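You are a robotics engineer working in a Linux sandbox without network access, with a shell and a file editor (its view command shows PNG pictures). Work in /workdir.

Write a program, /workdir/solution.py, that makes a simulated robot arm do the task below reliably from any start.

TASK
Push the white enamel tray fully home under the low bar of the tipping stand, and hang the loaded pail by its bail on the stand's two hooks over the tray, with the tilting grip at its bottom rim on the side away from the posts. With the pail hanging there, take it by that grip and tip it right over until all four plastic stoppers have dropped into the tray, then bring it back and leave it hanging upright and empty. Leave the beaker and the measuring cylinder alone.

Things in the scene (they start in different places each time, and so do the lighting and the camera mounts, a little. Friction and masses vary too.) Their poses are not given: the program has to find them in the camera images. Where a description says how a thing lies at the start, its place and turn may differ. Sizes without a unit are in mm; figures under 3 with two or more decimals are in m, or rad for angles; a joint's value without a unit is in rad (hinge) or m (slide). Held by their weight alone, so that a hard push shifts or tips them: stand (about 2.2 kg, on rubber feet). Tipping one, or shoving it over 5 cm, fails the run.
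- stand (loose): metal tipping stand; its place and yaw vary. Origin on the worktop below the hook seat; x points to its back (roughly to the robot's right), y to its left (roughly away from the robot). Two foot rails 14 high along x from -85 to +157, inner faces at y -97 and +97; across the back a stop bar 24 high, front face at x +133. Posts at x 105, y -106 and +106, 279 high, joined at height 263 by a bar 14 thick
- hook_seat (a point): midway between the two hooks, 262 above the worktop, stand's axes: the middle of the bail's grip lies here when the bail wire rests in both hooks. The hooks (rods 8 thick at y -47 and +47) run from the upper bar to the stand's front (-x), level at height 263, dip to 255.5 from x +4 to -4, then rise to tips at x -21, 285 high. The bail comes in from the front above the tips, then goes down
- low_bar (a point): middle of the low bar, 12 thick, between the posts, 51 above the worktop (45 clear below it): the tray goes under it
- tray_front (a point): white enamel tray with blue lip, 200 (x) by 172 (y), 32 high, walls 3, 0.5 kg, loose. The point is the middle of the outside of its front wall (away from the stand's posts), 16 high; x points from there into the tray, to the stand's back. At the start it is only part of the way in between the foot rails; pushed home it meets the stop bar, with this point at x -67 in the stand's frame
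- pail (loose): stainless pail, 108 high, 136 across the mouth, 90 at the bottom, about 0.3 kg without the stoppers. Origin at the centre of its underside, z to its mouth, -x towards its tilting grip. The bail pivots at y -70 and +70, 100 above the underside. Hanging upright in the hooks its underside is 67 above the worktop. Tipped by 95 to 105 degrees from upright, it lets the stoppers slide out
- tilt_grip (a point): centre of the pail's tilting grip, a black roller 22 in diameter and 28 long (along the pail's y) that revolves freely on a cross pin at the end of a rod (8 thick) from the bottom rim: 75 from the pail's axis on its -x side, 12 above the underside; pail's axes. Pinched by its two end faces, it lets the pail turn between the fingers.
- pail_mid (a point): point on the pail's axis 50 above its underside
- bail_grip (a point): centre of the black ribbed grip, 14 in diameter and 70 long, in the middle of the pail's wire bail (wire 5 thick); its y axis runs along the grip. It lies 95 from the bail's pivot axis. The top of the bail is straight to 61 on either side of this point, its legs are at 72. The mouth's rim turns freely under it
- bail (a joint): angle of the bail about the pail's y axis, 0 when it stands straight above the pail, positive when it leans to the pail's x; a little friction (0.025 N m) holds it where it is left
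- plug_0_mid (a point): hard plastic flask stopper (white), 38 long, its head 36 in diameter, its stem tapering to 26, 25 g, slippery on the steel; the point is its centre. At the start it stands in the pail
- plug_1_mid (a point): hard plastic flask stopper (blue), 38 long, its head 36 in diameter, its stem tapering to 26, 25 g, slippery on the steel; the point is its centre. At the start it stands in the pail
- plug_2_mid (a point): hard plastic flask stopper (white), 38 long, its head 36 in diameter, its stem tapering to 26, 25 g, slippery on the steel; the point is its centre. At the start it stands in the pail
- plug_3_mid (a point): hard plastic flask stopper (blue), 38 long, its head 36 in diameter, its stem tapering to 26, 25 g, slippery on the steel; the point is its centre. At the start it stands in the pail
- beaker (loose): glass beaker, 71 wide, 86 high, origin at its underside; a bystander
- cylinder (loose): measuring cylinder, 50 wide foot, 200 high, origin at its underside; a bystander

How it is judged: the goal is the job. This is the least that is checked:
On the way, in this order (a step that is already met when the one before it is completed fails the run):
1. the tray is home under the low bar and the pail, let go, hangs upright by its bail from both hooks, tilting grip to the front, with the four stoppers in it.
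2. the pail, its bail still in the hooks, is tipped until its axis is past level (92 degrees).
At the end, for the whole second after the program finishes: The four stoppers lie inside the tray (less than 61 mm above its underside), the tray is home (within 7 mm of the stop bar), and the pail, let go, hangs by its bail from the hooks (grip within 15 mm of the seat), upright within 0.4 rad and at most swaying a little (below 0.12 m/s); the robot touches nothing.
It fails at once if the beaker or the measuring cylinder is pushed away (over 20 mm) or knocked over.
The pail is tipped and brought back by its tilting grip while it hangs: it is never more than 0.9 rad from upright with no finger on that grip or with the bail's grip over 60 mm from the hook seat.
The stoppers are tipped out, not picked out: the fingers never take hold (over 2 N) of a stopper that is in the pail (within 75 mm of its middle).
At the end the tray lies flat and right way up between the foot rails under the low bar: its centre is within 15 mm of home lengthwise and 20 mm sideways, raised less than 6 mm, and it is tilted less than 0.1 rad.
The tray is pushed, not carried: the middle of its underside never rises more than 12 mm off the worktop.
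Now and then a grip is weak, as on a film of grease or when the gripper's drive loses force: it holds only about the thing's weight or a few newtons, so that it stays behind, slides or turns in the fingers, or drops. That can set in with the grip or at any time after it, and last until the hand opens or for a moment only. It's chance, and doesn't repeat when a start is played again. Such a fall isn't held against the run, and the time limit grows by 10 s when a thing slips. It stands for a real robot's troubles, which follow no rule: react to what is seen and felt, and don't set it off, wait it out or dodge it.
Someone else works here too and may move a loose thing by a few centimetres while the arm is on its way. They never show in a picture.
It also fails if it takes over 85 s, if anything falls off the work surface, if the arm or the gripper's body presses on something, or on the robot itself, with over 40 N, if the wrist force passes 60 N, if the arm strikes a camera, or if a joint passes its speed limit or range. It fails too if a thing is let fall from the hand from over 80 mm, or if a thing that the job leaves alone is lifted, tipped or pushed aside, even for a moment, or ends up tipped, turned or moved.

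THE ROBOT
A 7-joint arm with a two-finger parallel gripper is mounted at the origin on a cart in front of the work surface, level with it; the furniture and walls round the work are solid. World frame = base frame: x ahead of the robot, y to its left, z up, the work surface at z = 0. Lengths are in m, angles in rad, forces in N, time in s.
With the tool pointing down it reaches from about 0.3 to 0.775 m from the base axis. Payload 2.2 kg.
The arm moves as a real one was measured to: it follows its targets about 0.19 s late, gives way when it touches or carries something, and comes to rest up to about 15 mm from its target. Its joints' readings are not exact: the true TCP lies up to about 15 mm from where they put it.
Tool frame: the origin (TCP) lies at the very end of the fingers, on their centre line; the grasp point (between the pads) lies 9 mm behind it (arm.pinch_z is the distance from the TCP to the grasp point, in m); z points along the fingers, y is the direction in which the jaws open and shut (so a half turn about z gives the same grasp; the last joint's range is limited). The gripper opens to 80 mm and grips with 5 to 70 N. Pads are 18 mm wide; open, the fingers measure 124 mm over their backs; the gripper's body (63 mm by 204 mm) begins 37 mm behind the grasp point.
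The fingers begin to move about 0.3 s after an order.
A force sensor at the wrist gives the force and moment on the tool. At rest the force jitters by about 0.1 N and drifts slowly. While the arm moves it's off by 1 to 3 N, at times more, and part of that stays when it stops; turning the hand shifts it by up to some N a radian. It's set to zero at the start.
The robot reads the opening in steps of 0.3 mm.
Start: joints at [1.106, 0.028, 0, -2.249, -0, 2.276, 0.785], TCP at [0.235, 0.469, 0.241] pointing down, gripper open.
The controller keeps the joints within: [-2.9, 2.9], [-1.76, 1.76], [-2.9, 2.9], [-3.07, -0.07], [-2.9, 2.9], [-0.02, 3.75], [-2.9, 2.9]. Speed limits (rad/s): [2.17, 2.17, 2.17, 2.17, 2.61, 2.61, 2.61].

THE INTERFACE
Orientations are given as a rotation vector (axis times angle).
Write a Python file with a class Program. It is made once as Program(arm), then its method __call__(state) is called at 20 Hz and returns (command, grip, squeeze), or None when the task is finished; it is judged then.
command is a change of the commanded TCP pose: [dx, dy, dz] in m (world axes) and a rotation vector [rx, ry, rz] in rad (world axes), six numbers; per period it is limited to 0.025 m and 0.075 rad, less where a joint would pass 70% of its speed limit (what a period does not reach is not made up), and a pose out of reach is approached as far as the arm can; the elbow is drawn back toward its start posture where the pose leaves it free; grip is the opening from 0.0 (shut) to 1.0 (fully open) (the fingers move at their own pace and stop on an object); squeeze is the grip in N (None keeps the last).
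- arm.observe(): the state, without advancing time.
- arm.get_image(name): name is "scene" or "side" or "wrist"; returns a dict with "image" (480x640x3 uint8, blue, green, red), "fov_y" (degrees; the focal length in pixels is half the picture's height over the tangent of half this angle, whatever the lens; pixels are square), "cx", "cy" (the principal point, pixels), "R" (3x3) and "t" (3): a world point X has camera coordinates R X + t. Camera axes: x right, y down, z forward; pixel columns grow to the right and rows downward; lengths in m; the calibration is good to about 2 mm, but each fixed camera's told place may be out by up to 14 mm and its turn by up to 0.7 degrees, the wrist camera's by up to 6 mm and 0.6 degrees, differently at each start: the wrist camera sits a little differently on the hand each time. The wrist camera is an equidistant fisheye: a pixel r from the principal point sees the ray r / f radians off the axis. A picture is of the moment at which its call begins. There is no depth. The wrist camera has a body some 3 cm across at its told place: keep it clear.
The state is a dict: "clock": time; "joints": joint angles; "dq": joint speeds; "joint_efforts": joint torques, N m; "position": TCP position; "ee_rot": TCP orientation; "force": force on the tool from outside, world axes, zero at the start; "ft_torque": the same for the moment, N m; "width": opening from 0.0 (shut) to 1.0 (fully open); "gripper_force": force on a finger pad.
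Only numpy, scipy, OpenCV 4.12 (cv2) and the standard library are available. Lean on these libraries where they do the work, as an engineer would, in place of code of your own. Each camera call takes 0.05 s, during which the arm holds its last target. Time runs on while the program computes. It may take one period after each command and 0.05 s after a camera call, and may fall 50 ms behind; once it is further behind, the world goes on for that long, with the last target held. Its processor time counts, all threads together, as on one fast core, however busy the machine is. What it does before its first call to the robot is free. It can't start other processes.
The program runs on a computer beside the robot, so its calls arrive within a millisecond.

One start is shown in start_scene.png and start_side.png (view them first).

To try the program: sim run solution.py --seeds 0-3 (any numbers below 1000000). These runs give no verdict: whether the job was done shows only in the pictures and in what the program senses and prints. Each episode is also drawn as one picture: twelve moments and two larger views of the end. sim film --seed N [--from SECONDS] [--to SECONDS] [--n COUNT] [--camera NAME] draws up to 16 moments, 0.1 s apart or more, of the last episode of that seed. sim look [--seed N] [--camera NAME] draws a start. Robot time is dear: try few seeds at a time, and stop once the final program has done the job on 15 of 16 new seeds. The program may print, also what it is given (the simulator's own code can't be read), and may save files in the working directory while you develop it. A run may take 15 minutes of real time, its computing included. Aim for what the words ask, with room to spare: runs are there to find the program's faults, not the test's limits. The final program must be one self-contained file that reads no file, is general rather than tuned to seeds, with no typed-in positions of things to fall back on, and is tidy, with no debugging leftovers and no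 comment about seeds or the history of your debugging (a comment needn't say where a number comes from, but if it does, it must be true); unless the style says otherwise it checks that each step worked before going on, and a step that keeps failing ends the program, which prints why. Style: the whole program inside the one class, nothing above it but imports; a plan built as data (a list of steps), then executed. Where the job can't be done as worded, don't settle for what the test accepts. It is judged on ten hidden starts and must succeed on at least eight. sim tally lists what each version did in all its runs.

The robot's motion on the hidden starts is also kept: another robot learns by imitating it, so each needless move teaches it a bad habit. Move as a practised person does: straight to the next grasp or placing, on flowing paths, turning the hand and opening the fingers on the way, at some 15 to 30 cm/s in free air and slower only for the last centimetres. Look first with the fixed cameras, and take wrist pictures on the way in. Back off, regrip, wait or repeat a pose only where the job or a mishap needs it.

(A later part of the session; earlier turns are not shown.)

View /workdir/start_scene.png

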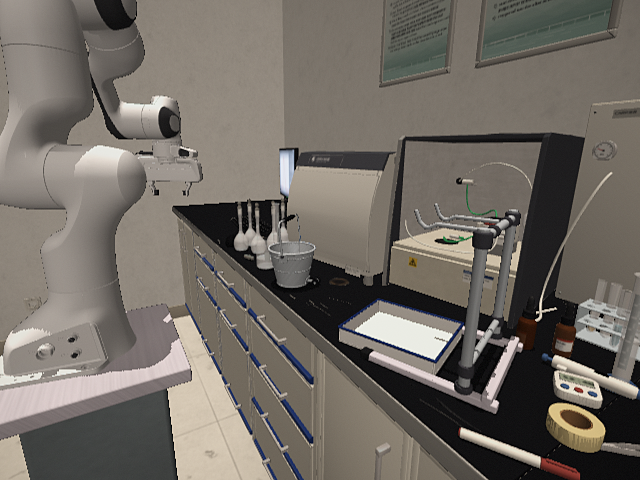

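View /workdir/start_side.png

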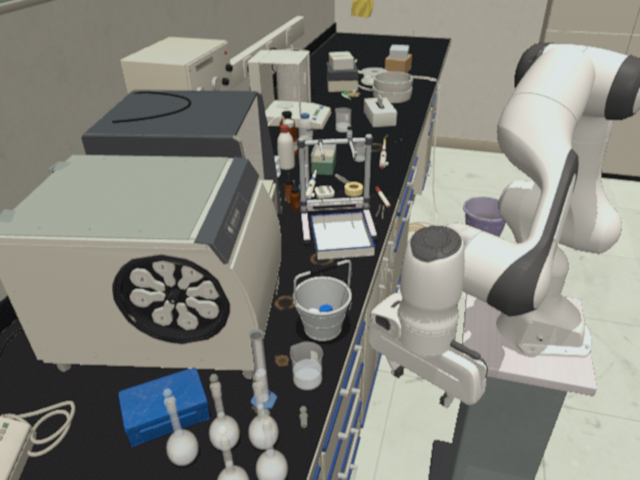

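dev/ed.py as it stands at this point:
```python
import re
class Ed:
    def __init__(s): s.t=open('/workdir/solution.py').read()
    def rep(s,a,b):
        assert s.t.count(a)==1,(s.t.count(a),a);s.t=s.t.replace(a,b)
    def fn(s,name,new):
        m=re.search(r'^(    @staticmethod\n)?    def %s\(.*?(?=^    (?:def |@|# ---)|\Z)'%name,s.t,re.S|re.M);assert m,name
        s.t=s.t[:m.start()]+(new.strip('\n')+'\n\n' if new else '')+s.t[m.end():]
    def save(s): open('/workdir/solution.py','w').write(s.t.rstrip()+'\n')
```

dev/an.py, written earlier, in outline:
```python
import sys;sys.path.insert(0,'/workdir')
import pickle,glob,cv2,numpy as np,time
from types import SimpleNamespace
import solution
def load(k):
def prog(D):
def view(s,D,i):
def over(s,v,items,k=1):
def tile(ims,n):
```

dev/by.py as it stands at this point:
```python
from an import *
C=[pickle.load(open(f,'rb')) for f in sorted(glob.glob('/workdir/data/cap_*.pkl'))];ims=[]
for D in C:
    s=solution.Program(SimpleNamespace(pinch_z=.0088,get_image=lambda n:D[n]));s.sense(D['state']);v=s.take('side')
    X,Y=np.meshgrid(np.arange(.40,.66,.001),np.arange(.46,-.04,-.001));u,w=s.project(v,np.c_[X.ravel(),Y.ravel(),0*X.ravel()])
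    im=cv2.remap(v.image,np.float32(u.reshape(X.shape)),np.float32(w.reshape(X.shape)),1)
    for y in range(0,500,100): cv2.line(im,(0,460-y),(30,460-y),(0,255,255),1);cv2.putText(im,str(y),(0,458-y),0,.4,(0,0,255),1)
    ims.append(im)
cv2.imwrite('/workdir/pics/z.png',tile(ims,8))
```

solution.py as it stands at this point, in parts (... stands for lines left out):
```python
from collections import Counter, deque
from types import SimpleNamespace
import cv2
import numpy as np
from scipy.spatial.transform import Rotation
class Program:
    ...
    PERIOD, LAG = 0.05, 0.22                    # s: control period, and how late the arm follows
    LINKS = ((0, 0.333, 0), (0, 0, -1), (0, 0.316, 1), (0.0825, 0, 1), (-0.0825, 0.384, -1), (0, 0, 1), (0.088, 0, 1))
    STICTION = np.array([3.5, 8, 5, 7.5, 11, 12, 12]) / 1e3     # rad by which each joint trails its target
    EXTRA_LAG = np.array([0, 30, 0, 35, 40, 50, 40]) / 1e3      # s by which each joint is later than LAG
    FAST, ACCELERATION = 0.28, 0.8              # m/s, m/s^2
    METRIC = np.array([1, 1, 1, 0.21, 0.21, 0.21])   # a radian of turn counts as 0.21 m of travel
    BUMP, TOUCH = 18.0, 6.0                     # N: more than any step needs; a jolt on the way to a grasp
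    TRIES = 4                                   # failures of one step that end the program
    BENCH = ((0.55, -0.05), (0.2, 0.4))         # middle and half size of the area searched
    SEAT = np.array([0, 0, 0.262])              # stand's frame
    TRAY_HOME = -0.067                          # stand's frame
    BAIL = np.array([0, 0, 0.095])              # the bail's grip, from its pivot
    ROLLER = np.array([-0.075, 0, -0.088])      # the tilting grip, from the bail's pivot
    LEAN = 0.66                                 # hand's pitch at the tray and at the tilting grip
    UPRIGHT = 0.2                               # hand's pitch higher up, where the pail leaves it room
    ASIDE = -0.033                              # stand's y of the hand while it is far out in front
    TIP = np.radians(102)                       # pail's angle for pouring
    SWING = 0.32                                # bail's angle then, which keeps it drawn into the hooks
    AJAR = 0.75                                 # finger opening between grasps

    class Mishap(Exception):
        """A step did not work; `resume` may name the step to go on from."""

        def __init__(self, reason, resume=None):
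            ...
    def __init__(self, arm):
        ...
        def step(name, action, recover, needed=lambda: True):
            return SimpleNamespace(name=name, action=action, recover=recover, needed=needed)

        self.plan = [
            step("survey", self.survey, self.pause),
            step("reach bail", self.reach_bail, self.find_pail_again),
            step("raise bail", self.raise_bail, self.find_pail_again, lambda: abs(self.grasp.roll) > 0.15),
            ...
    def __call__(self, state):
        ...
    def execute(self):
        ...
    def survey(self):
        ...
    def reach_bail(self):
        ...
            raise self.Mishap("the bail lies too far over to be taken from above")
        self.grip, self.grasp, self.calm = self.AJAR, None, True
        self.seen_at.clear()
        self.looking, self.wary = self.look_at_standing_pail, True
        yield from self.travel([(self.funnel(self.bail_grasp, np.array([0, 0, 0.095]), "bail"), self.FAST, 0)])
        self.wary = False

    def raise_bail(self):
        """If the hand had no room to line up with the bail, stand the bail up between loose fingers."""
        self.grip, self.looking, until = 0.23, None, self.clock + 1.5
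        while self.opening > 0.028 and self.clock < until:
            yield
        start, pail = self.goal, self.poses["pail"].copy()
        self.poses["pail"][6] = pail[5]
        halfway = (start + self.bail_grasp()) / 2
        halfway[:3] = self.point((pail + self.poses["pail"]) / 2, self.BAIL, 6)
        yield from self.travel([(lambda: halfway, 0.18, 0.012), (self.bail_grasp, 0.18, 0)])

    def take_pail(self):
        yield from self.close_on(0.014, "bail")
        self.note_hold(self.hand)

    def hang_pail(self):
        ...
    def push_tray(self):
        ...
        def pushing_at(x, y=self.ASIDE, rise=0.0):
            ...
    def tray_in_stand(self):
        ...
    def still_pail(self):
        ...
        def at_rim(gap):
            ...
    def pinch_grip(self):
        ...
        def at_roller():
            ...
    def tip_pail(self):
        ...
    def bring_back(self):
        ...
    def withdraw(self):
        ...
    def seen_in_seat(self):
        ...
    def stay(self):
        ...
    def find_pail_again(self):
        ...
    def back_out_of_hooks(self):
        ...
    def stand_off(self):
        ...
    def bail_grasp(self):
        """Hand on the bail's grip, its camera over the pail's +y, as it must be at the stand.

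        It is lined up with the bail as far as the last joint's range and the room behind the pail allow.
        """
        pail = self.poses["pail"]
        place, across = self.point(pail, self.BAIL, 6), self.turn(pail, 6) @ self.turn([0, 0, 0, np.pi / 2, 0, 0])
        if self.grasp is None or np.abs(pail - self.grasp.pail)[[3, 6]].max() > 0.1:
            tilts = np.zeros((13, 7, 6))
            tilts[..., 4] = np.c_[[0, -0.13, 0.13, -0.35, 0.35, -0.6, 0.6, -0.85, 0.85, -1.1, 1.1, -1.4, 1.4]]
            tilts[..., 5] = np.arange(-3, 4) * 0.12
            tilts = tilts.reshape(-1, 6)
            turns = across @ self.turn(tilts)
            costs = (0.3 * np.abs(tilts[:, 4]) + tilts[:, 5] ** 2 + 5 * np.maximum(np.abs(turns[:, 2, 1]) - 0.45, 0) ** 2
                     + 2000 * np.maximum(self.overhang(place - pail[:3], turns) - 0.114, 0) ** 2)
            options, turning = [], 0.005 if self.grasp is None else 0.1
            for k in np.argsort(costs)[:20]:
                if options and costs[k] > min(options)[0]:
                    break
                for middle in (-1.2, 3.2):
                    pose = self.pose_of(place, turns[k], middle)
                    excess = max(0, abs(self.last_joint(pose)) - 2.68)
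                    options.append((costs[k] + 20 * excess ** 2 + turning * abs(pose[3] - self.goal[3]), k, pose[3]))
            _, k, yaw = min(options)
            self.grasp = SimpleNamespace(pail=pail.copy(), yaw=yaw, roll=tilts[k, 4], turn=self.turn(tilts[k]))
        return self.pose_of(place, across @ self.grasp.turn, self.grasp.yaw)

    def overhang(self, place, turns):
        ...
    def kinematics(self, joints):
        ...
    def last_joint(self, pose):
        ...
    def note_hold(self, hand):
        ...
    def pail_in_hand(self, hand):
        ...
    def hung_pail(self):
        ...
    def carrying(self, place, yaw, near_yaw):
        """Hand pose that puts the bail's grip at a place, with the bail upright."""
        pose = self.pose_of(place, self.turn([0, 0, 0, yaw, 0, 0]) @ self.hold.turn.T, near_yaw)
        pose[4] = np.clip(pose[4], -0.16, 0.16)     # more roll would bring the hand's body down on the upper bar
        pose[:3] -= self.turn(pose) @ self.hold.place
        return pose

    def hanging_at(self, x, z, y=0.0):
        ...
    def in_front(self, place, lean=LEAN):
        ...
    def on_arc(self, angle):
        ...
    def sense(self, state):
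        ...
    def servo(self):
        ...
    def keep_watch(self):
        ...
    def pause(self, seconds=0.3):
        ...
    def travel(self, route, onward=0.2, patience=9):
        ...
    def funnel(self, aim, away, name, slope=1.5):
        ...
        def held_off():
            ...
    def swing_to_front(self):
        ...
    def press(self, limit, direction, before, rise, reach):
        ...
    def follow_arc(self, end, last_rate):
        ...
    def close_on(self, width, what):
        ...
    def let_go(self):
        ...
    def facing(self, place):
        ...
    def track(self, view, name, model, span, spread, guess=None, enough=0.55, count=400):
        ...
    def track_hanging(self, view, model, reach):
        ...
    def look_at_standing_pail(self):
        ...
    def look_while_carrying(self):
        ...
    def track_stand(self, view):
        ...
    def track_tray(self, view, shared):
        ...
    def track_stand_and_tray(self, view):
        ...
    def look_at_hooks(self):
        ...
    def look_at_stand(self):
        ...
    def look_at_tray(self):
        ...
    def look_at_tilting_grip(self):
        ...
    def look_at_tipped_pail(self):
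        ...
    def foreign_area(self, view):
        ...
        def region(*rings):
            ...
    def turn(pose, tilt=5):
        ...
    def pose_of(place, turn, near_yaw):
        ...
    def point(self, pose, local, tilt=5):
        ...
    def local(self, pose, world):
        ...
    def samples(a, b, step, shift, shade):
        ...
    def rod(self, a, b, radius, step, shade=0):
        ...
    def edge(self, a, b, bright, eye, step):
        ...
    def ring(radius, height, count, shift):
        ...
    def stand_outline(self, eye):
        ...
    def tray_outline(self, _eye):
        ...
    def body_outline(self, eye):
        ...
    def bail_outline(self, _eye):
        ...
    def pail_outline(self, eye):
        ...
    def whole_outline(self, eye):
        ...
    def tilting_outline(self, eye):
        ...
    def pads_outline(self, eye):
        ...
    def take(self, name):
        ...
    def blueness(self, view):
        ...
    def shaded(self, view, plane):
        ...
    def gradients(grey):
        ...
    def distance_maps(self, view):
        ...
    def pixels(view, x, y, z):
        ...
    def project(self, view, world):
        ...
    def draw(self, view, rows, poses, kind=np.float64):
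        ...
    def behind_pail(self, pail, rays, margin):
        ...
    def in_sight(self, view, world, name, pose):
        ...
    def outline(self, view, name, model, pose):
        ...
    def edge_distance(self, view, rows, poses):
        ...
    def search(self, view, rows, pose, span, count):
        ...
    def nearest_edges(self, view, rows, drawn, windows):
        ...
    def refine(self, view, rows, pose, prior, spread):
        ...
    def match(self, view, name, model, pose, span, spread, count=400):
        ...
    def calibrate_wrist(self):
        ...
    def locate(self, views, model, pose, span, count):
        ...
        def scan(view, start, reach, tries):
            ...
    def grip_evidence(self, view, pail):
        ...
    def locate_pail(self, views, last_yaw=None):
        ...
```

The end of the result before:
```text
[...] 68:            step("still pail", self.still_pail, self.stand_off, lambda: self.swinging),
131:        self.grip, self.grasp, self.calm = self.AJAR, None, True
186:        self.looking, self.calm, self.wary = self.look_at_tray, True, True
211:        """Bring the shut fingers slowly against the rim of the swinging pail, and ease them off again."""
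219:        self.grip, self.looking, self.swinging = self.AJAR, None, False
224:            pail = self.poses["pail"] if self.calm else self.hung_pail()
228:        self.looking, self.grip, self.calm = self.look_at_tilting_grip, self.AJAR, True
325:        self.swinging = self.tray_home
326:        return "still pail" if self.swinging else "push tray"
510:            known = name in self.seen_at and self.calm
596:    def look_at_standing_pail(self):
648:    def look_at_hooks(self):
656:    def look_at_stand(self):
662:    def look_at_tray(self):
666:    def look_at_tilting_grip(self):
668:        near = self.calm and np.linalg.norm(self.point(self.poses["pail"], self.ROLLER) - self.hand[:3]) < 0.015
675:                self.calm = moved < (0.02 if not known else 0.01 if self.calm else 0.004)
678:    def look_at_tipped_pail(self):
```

```bash
cd /workdir/dev && cat > p9.py <<'E'
from ed import Ed
e=Ed()
e.rep('options, turning = [], 0.005 if self.grasp is None else 0.1','options, turning = [], 0.005 if np.linalg.norm(place - self.goal[:3]) > 0.25 else 0.5')
e.rep('self.poses["pail"][6] = pail[5]','self.poses["pail"][6] = 0')
e.save()
E
python3 p9.py; cat > bg.py <<'E'
from an import *
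D=pickle.load(open(sorted(glob.glob('/workdir/data/cap_*.pkl'))[14],'rb'))
s=solution.Program(SimpleNamespace(pinch_z=.0088,get_image=lambda n:D[n]));s.sense(D['state']);next(s.survey())
for yaw in range(0,360,20):
    o='%3d'%yaw
    for lean in(-.4,-.2,0,.2,.4,.9):
        s.grasp=None;s.poses['pail'][3]=np.radians(yaw);s.poses['pail'][6]=lean;t=time.process_time();p=s.bail_grasp();t=time.process_time()-t
        o+=' | r%5.2f p%5.2f q%5.2f o%3.0f %2.0fms'%(s.grasp.roll,p[5],s.last_joint(p),1e3*s.overhang(p[:3]-s.poses['pail'][:3],s.turn(p[None]))[0],t*1e3)
    print(o)
E
python3 bg.py
```

```text
  0 | r 0.00 p-0.00 q-0.10 o 46 15ms | r 0.00 p-0.00 q-0.47 o 77 14ms | r 0.00 p-0.00 q-0.57 o105 14ms | r-0.35 p-0.00 q-0.52 o117 14ms | r-0.85 p-0.00 q-0.11 o116 13ms | r-1.40 p-0.12 q-1.31 o148  9ms
 20 | r 0.00 p-0.00 q-1.24 o 50  9ms | r 0.00 p-0.00 q-0.98 o 80  9ms | r 0.00 p-0.00 q-0.92 o106 13ms | r-0.35 p 0.12 q-0.72 o116  9ms | r-0.85 p-0.00 q-1.24 o117 15ms | r-1.40 p 0.24 q-0.13 o144  9ms
 40 | r 0.00 p-0.00 q-1.94 o 52  6ms | r 0.00 p-0.00 q-1.47 o 78  5ms | r 0.00 p-0.00 q-1.27 o102  5ms | r-0.13 p 0.12 q-1.08 o118  6ms | r-0.85 p-0.00 q-1.91 o111  5ms | r-1.40 p 0.24 q 0.28 o132 10ms
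 60 | r 0.00 p-0.00 q-2.33 o 50  5ms | r 0.00 p-0.00 q-1.91 o 69  5ms | r 0.00 p-0.00 q-1.62 o 86  5ms | r 0.00 p-0.00 q-1.44 o106  5ms | r 0.00 p 0.12 q-1.26 o116  6ms | r-1.10 p 0.24 q-1.34 o118  6ms
 80 | r 0.00 p-0.00 q-2.62 o 42  5ms | r 0.00 p-0.00 q-2.28 o 51  5ms | r 0.00 p-0.00 q-1.96 o 60  5ms | r 0.00 p-0.00 q-1.73 o 70  5ms | r 0.00 p-0.00 q-1.56 o 78  5ms | r-0.35 p-0.00 q-1.45 o 91  5ms
100 | r 0.13 p-0.12 q-2.68 o 66 37ms | r 0.00 p-0.00 q-2.61 o 53  5ms | r 0.00 p-0.00 q-2.31 o 47  5ms | r 0.00 p-0.00 q-2.03 o 42  5ms | r 0.00 p-0.00 q-1.79 o 37  5ms | r-0.35 p-0.00 q-1.60 o 30  5ms
120 | r 0.35 p-0.24 q-2.70 o113 79ms | r 0.13 p-0.24 q-2.69 o104 63ms | r 0.00 p-0.00 q-2.66 o 77  6ms | r 0.00 p-0.00 q-2.35 o 63  5ms | r 0.00 p-0.00 q-2.03 o 47  4ms | r-0.35 p-0.00 q-1.75 o 25  6ms
140 | r 0.85 p-0.00 q-2.35 o106 34ms | r 0.00 p 0.36 q 2.69 o108 49ms | r 0.35 p-0.00 q-2.49 o 83 62ms | r 0.00 p-0.12 q-2.66 o 79  5ms | r 0.00 p-0.00 q-2.31 o 52  5ms | r-0.35 p-0.00 q-1.91 o 18  5ms
160 | r 0.85 p-0.00 q-2.70 o116  4ms | r 0.35 p 0.24 q 2.59 o113  5ms | r 0.00 p 0.24 q 2.59 o103 17ms | r 0.00 p 0.24 q 2.65 o 75 18ms | r 0.00 p-0.00 q-2.66 o 52  5ms | r-0.35 p-0.00 q-2.12 o  8  5ms
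180 | r 0.85 p 0.12 q 2.30 o114  4ms | r 0.35 p-0.00 q 2.62 o117  4ms | r 0.00 p-0.00 q 2.57 o105  2ms | r 0.00 p-0.00 q 2.68 o 77  2ms | r 0.00 p 0.12 q 2.38 o 44  5ms | r-0.35 p 0.12 q 1.54 o -5  5ms
200 | r 0.85 p-0.00 q 1.90 o117  4ms | r 0.35 p-0.12 q 2.42 o116  5ms | r 0.00 p-0.00 q 2.22 o106  3ms | r 0.00 p-0.00 q 2.16 o 80  3ms | r 0.00 p-0.00 q 1.90 o 50  3ms | r-0.35 p-0.12 q 1.92 o  1  7ms
220 | r 0.85 p-0.00 q 1.23 o111  3ms | r 0.13 p-0.12 q 2.06 o118  2ms | r 0.00 p-0.00 q 1.88 o102  2ms | r 0.00 p-0.00 q 1.67 o 78  2ms | r 0.00 p-0.00 q 1.20 o 52  2ms | r-0.35 p-0.00 q-0.72 o 14  2ms
240 | r 0.13 p-0.24 q 1.96 o114  2ms | r 0.00 p-0.00 q 1.70 o115  2ms | r 0.00 p-0.00 q 1.53 o 97  2ms | r 0.00 p-0.00 q 1.24 o 79  2ms | r 0.00 p-0.00 q 0.81 o 62  2ms | r-0.35 p-0.00 q 0.40 o 37  2ms
260 | r 0.00 p-0.12 q 1.66 o112  2ms | r 0.00 p-0.00 q 1.41 o111  2ms | r 0.00 p-0.00 q 1.18 o101  2ms | r 0.00 p-0.00 q 0.86 o 95  2ms | r 0.00 p-0.00 q 0.52 o 89  2ms | r-0.35 p-0.00 q 0.21 o 80  2ms
280 | r 0.00 p-0.00 q 1.35 o 95  2ms | r 0.00 p-0.00 q 1.12 o 97  2ms | r 0.00 p-0.00 q 0.83 o 98  2ms | r 0.00 p-0.00 q 0.53 o101  2ms | r 0.00 p-0.00 q 0.28 o107  2ms | r-0.35 p-0.00 q 0.07 o115  2ms
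300 | r 0.00 p-0.00 q 1.11 o 60  2ms | r 0.00 p-0.00 q 0.79 o 72  2ms | r 0.00 p-0.00 q 0.48 o 85  2ms | r 0.00 p-0.00 q 0.23 o 99  2ms | r 0.00 p-0.00 q 0.05 o114  2ms | r-0.60 p-0.24 q-0.17 o112  2ms
320 | r 0.00 p-0.00 q 0.84 o 52  2ms | r 0.00 p-0.00 q 0.43 o 76  2ms | r 0.00 p-0.00 q 0.13 o 97  2ms | r 0.00 p-0.12 q-0.16 o117  2ms | r-0.60 p-0.12 q 0.22 o115  2ms | r-1.40 p-0.24 q 0.34 o123  4ms
340 | r 0.00 p-0.00 q 0.48 o 52  2ms | r 0.00 p-0.00 q 0.01 o 80  2ms | r 0.00 p-0.00 q-0.22 o106  3ms | r-0.35 p-0.12 q-0.30 o116  3ms | r-0.85 p-0.00 q 0.44 o116  2ms | r-1.40 p-0.24 q-0.84 o142  4ms
```

```bash
cd /workdir/dev && cat > p9.py <<'E'
from ed import Ed
e=Ed()
e.fn('bail_grasp','''
    def on_bail(self, lean, roll, pitch, near_yaw):
        """Hand on the grip of a bail at a lean, its camera over the pail's +y, as it must be at the stand."""
        pail = np.r_[self.poses["pail"][:6], lean]
        turn = self.turn(pail, 6) @ self.turn([0, 0, 0, np.pi / 2, roll, pitch])
        return self.pose_of(self.point(pail, self.BAIL, 6), turn, near_yaw)

    def bail_grasp(self):
        pail = self.poses["pail"]
        if self.grasp is None or np.abs(pail - self.grasp.pail)[[3, 6]].max() > 0.1:
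            self.grasp = self.choose_grasp(pail)
        return self.on_bail(pail[6], self.grasp.roll, self.grasp.pitch, self.grasp.yaw)

    def choose_grasp(self, pail):
        """Line the hand up with the bail as far as the room behind the pail and the last joint's range allow."""
        rolls, pitches = (grid.ravel() for grid in np.meshgrid(
            [0, -0.13, 0.13, -0.35, 0.35, -0.6, 0.6, -0.85, 0.85, -1.1, 1.1, -1.4, 1.4], 0.12 * np.arange(-3, 4)))
        turns = self.turn(pail, 6) @ self.turn(np.c_[np.tile([0, 0, 0, np.pi / 2], (len(rolls), 1)), rolls, pitches])
        costs = (0.3 * np.abs(rolls) + pitches ** 2 + 5 * np.maximum(np.abs(turns[:, 2, 1]) - 0.45, 0) ** 2
                 + 2000 * np.maximum(self.overhang(self.turn(pail, 6) @ self.BAIL, turns) - 0.114, 0) ** 2)
        options, turning = [], 0.005 if np.linalg.norm(pail[:2] - self.goal[:2]) > 0.2 else 0.5
        for cost, roll, pitch in sorted(zip(costs, rolls, pitches))[:25]:
            if options and cost > min(options)[0]:
                break
            for middle in (-1.2, 3.2):
                poses = [self.on_bail(pail[6], roll, pitch, middle)]
                if abs(roll) > self.ASKEW:
                    poses.append(self.on_bail(0, 0, pitch, poses[0][3]))
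                excess = max(0, *(abs(self.last_joint(pose)) - 2.68 for pose in poses))
                options.append((cost + 20 * excess ** 2 + turning * abs(poses[0][3] - self.goal[3]), roll, pitch, poses[0][3]))
        _, roll, pitch, yaw = min(options)
        return SimpleNamespace(pail=pail.copy(), roll=roll, pitch=pitch, yaw=yaw)
''')
e.fn('raise_bail','''
    def raise_bail(self):
        """If the hand had no room to line up with the bail, stand the bail up between loose fingers."""
        self.grip, self.looking, until = 0.23, None, self.clock + 1.5
        while self.opening > 0.028 and self.clock < until:
            yield
        lean, grasp = self.poses["pail"][6], self.grasp
        yield from self.travel([(lambda: self.on_bail(lean / 2, grasp.roll / 2, grasp.pitch, grasp.yaw), 0.2, 0.012),
                                (lambda: self.on_bail(0, 0, grasp.pitch, grasp.yaw), 0.2, 0)])
        self.poses["pail"][6] = 0
''')
e.rep('abs(self.grasp.roll) > 0.15','abs(self.grasp.roll) > self.ASKEW')
e.rep('''np.clip(pose[4], -0.16, 0.16)     # more roll would bring the hand's body down on the upper bar''','np.clip(pose[4], -self.ASKEW, self.ASKEW)')
e.rep('''    TIP = np.radians(102) ''','''    ASKEW = 0.16                                # more roll at the hooks brings the hand down on the upper bar
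    TIP = np.radians(102) ''')
e.save()
E
python3 p9.py; sed -i 's/range(0,360,20)/list(range(0,100,20))+list(range(100,190,10))/; s/s.last_joint(p),/max(s.last_joint(p),s.last_joint(s.on_bail(0,0,s.grasp.pitch,s.grasp.yaw))*(abs(s.grasp.roll)>.2),key=abs),/' bg.py; python3 bg.py
```

```text
  0 | r 0.00 p-0.00 q-0.10 o 46  3ms | r 0.00 p-0.00 q-0.47 o 77 14ms | r 0.00 p-0.00 q-0.57 o105 14ms | r-0.35 p-0.00 q-0.57 o117 15ms | r-0.85 p-0.00 q-0.57 o116 28ms | r-1.40 p-0.12 q-1.31 o148 15ms
 20 | r 0.00 p-0.00 q-1.24 o 50 11ms | r 0.00 p-0.00 q-0.98 o 80  2ms | r 0.00 p-0.00 q-0.92 o106  7ms | r-0.35 p 0.12 q-0.76 o116  8ms | r-0.85 p-0.00 q-1.24 o117 16ms | r-1.40 p 0.24 q-0.60 o144 12ms
 40 | r 0.00 p-0.00 q-1.94 o 52  7ms | r 0.00 p-0.00 q-1.47 o 78  7ms | r 0.00 p-0.00 q-1.27 o102  7ms | r-0.13 p 0.12 q-1.08 o118  3ms | r-0.85 p-0.00 q-1.91 o111  8ms | r-1.40 p 0.24 q-0.93 o132  8ms
 60 | r 0.00 p-0.00 q-2.33 o 50  2ms | r 0.00 p-0.00 q-1.91 o 69  2ms | r 0.00 p-0.00 q-1.62 o 86  3ms | r 0.00 p-0.00 q-1.44 o106  3ms | r 0.00 p 0.12 q-1.26 o116  3ms | r-1.10 p 0.24 q-1.34 o118  4ms
 80 | r 0.00 p-0.00 q-2.62 o 42  3ms | r 0.00 p-0.00 q-2.28 o 51  3ms | r 0.00 p-0.00 q-1.96 o 60  3ms | r 0.00 p-0.00 q-1.73 o 70  3ms | r 0.00 p-0.00 q-1.56 o 78  3ms | r-0.35 p-0.00 q-1.96 o 91  5ms
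100 | r 0.13 p-0.12 q-2.68 o 66 17ms | r 0.00 p-0.00 q-2.61 o 53  2ms | r 0.00 p-0.00 q-2.31 o 47  2ms | r 0.00 p-0.00 q-2.03 o 42  2ms | r 0.00 p-0.00 q-1.79 o 37  3ms | r-0.35 p-0.00 q-2.31 o 30  4ms
110 | r 0.35 p-0.00 q-2.62 o 77 32ms | r 0.13 p-0.00 q-2.61 o 71 10ms | r 0.00 p-0.00 q-2.49 o 63  2ms | r 0.00 p-0.00 q-2.18 o 53  3ms | r 0.00 p-0.00 q-1.91 o 43  3ms | r-0.35 p-0.00 q-2.49 o 28  4ms
120 | r 0.35 p-0.24 q-2.70 o113 51ms | r 0.13 p-0.24 q-2.69 o104 32ms | r 0.00 p-0.00 q-2.66 o 77  3ms | r 0.00 p-0.00 q-2.35 o 63  3ms | r 0.00 p-0.00 q-2.03 o 47  3ms | r-0.35 p-0.00 q-2.66 o 25  4ms
130 | r 0.00 p 0.36 q 2.77 o107 70ms | r 0.35 p-0.24 q-2.73 o107 67ms | r 0.13 p-0.00 q-2.67 o 85 10ms | r 0.00 p-0.00 q-2.52 o 70  3ms | r 0.00 p-0.00 q-2.16 o 50  3ms | r-0.35 p-0.24 q-2.73 o 31 44ms
140 | r 0.13 p 0.36 q 2.67 o123 53ms | r 0.00 p 0.36 q 2.69 o108 27ms | r 0.13 p-0.24 q-2.73 o101 62ms | r 0.00 p-0.12 q-2.66 o 79  7ms | r 0.00 p-0.00 q-2.31 o 52  6ms | r-0.13 p-0.00 q-1.61 o  4 85ms
150 | r 0.60 p 0.36 q 2.56 o118 23ms | r 0.00 p 0.36 q 2.56 o118 26ms | r 0.00 p 0.36 q 2.56 o 96 39ms | r 0.13 p-0.00 q-2.67 o 72 16ms | r 0.00 p-0.00 q-2.47 o 52  6ms | r-0.35 p 0.36 q 2.56 o  0 52ms
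160 | r 0.85 p 0.36 q 2.39 o108 18ms | r 0.35 p 0.24 q 2.59 o113 11ms | r 0.00 p 0.24 q 2.59 o103 18ms | r 0.00 p 0.24 q 2.65 o 75 21ms | r 0.00 p-0.00 q-2.66 o 52  6ms | r-0.60 p 0.36 q 2.43 o 16 72ms
170 | r 0.85 p 0.24 q 2.41 o112 12ms | r 0.35 p 0.12 q 2.62 o116  8ms | r 0.00 p 0.12 q 2.59 o105  7ms | r 0.00 p 0.12 q 2.67 o 77  6ms | r 0.00 p 0.24 q 2.10 o 44 20ms | r-0.35 p 0.24 q 2.62 o -3 31ms
180 | r 0.85 p 0.12 q 2.41 o114  8ms | r 0.35 p-0.00 q 2.62 o117  8ms | r 0.00 p-0.00 q 2.57 o105  6ms | r 0.00 p-0.00 q 2.68 o 77  6ms | r 0.00 p 0.12 q 2.38 o 44 15ms | r-0.35 p 0.12 q 2.41 o -5 28ms
```

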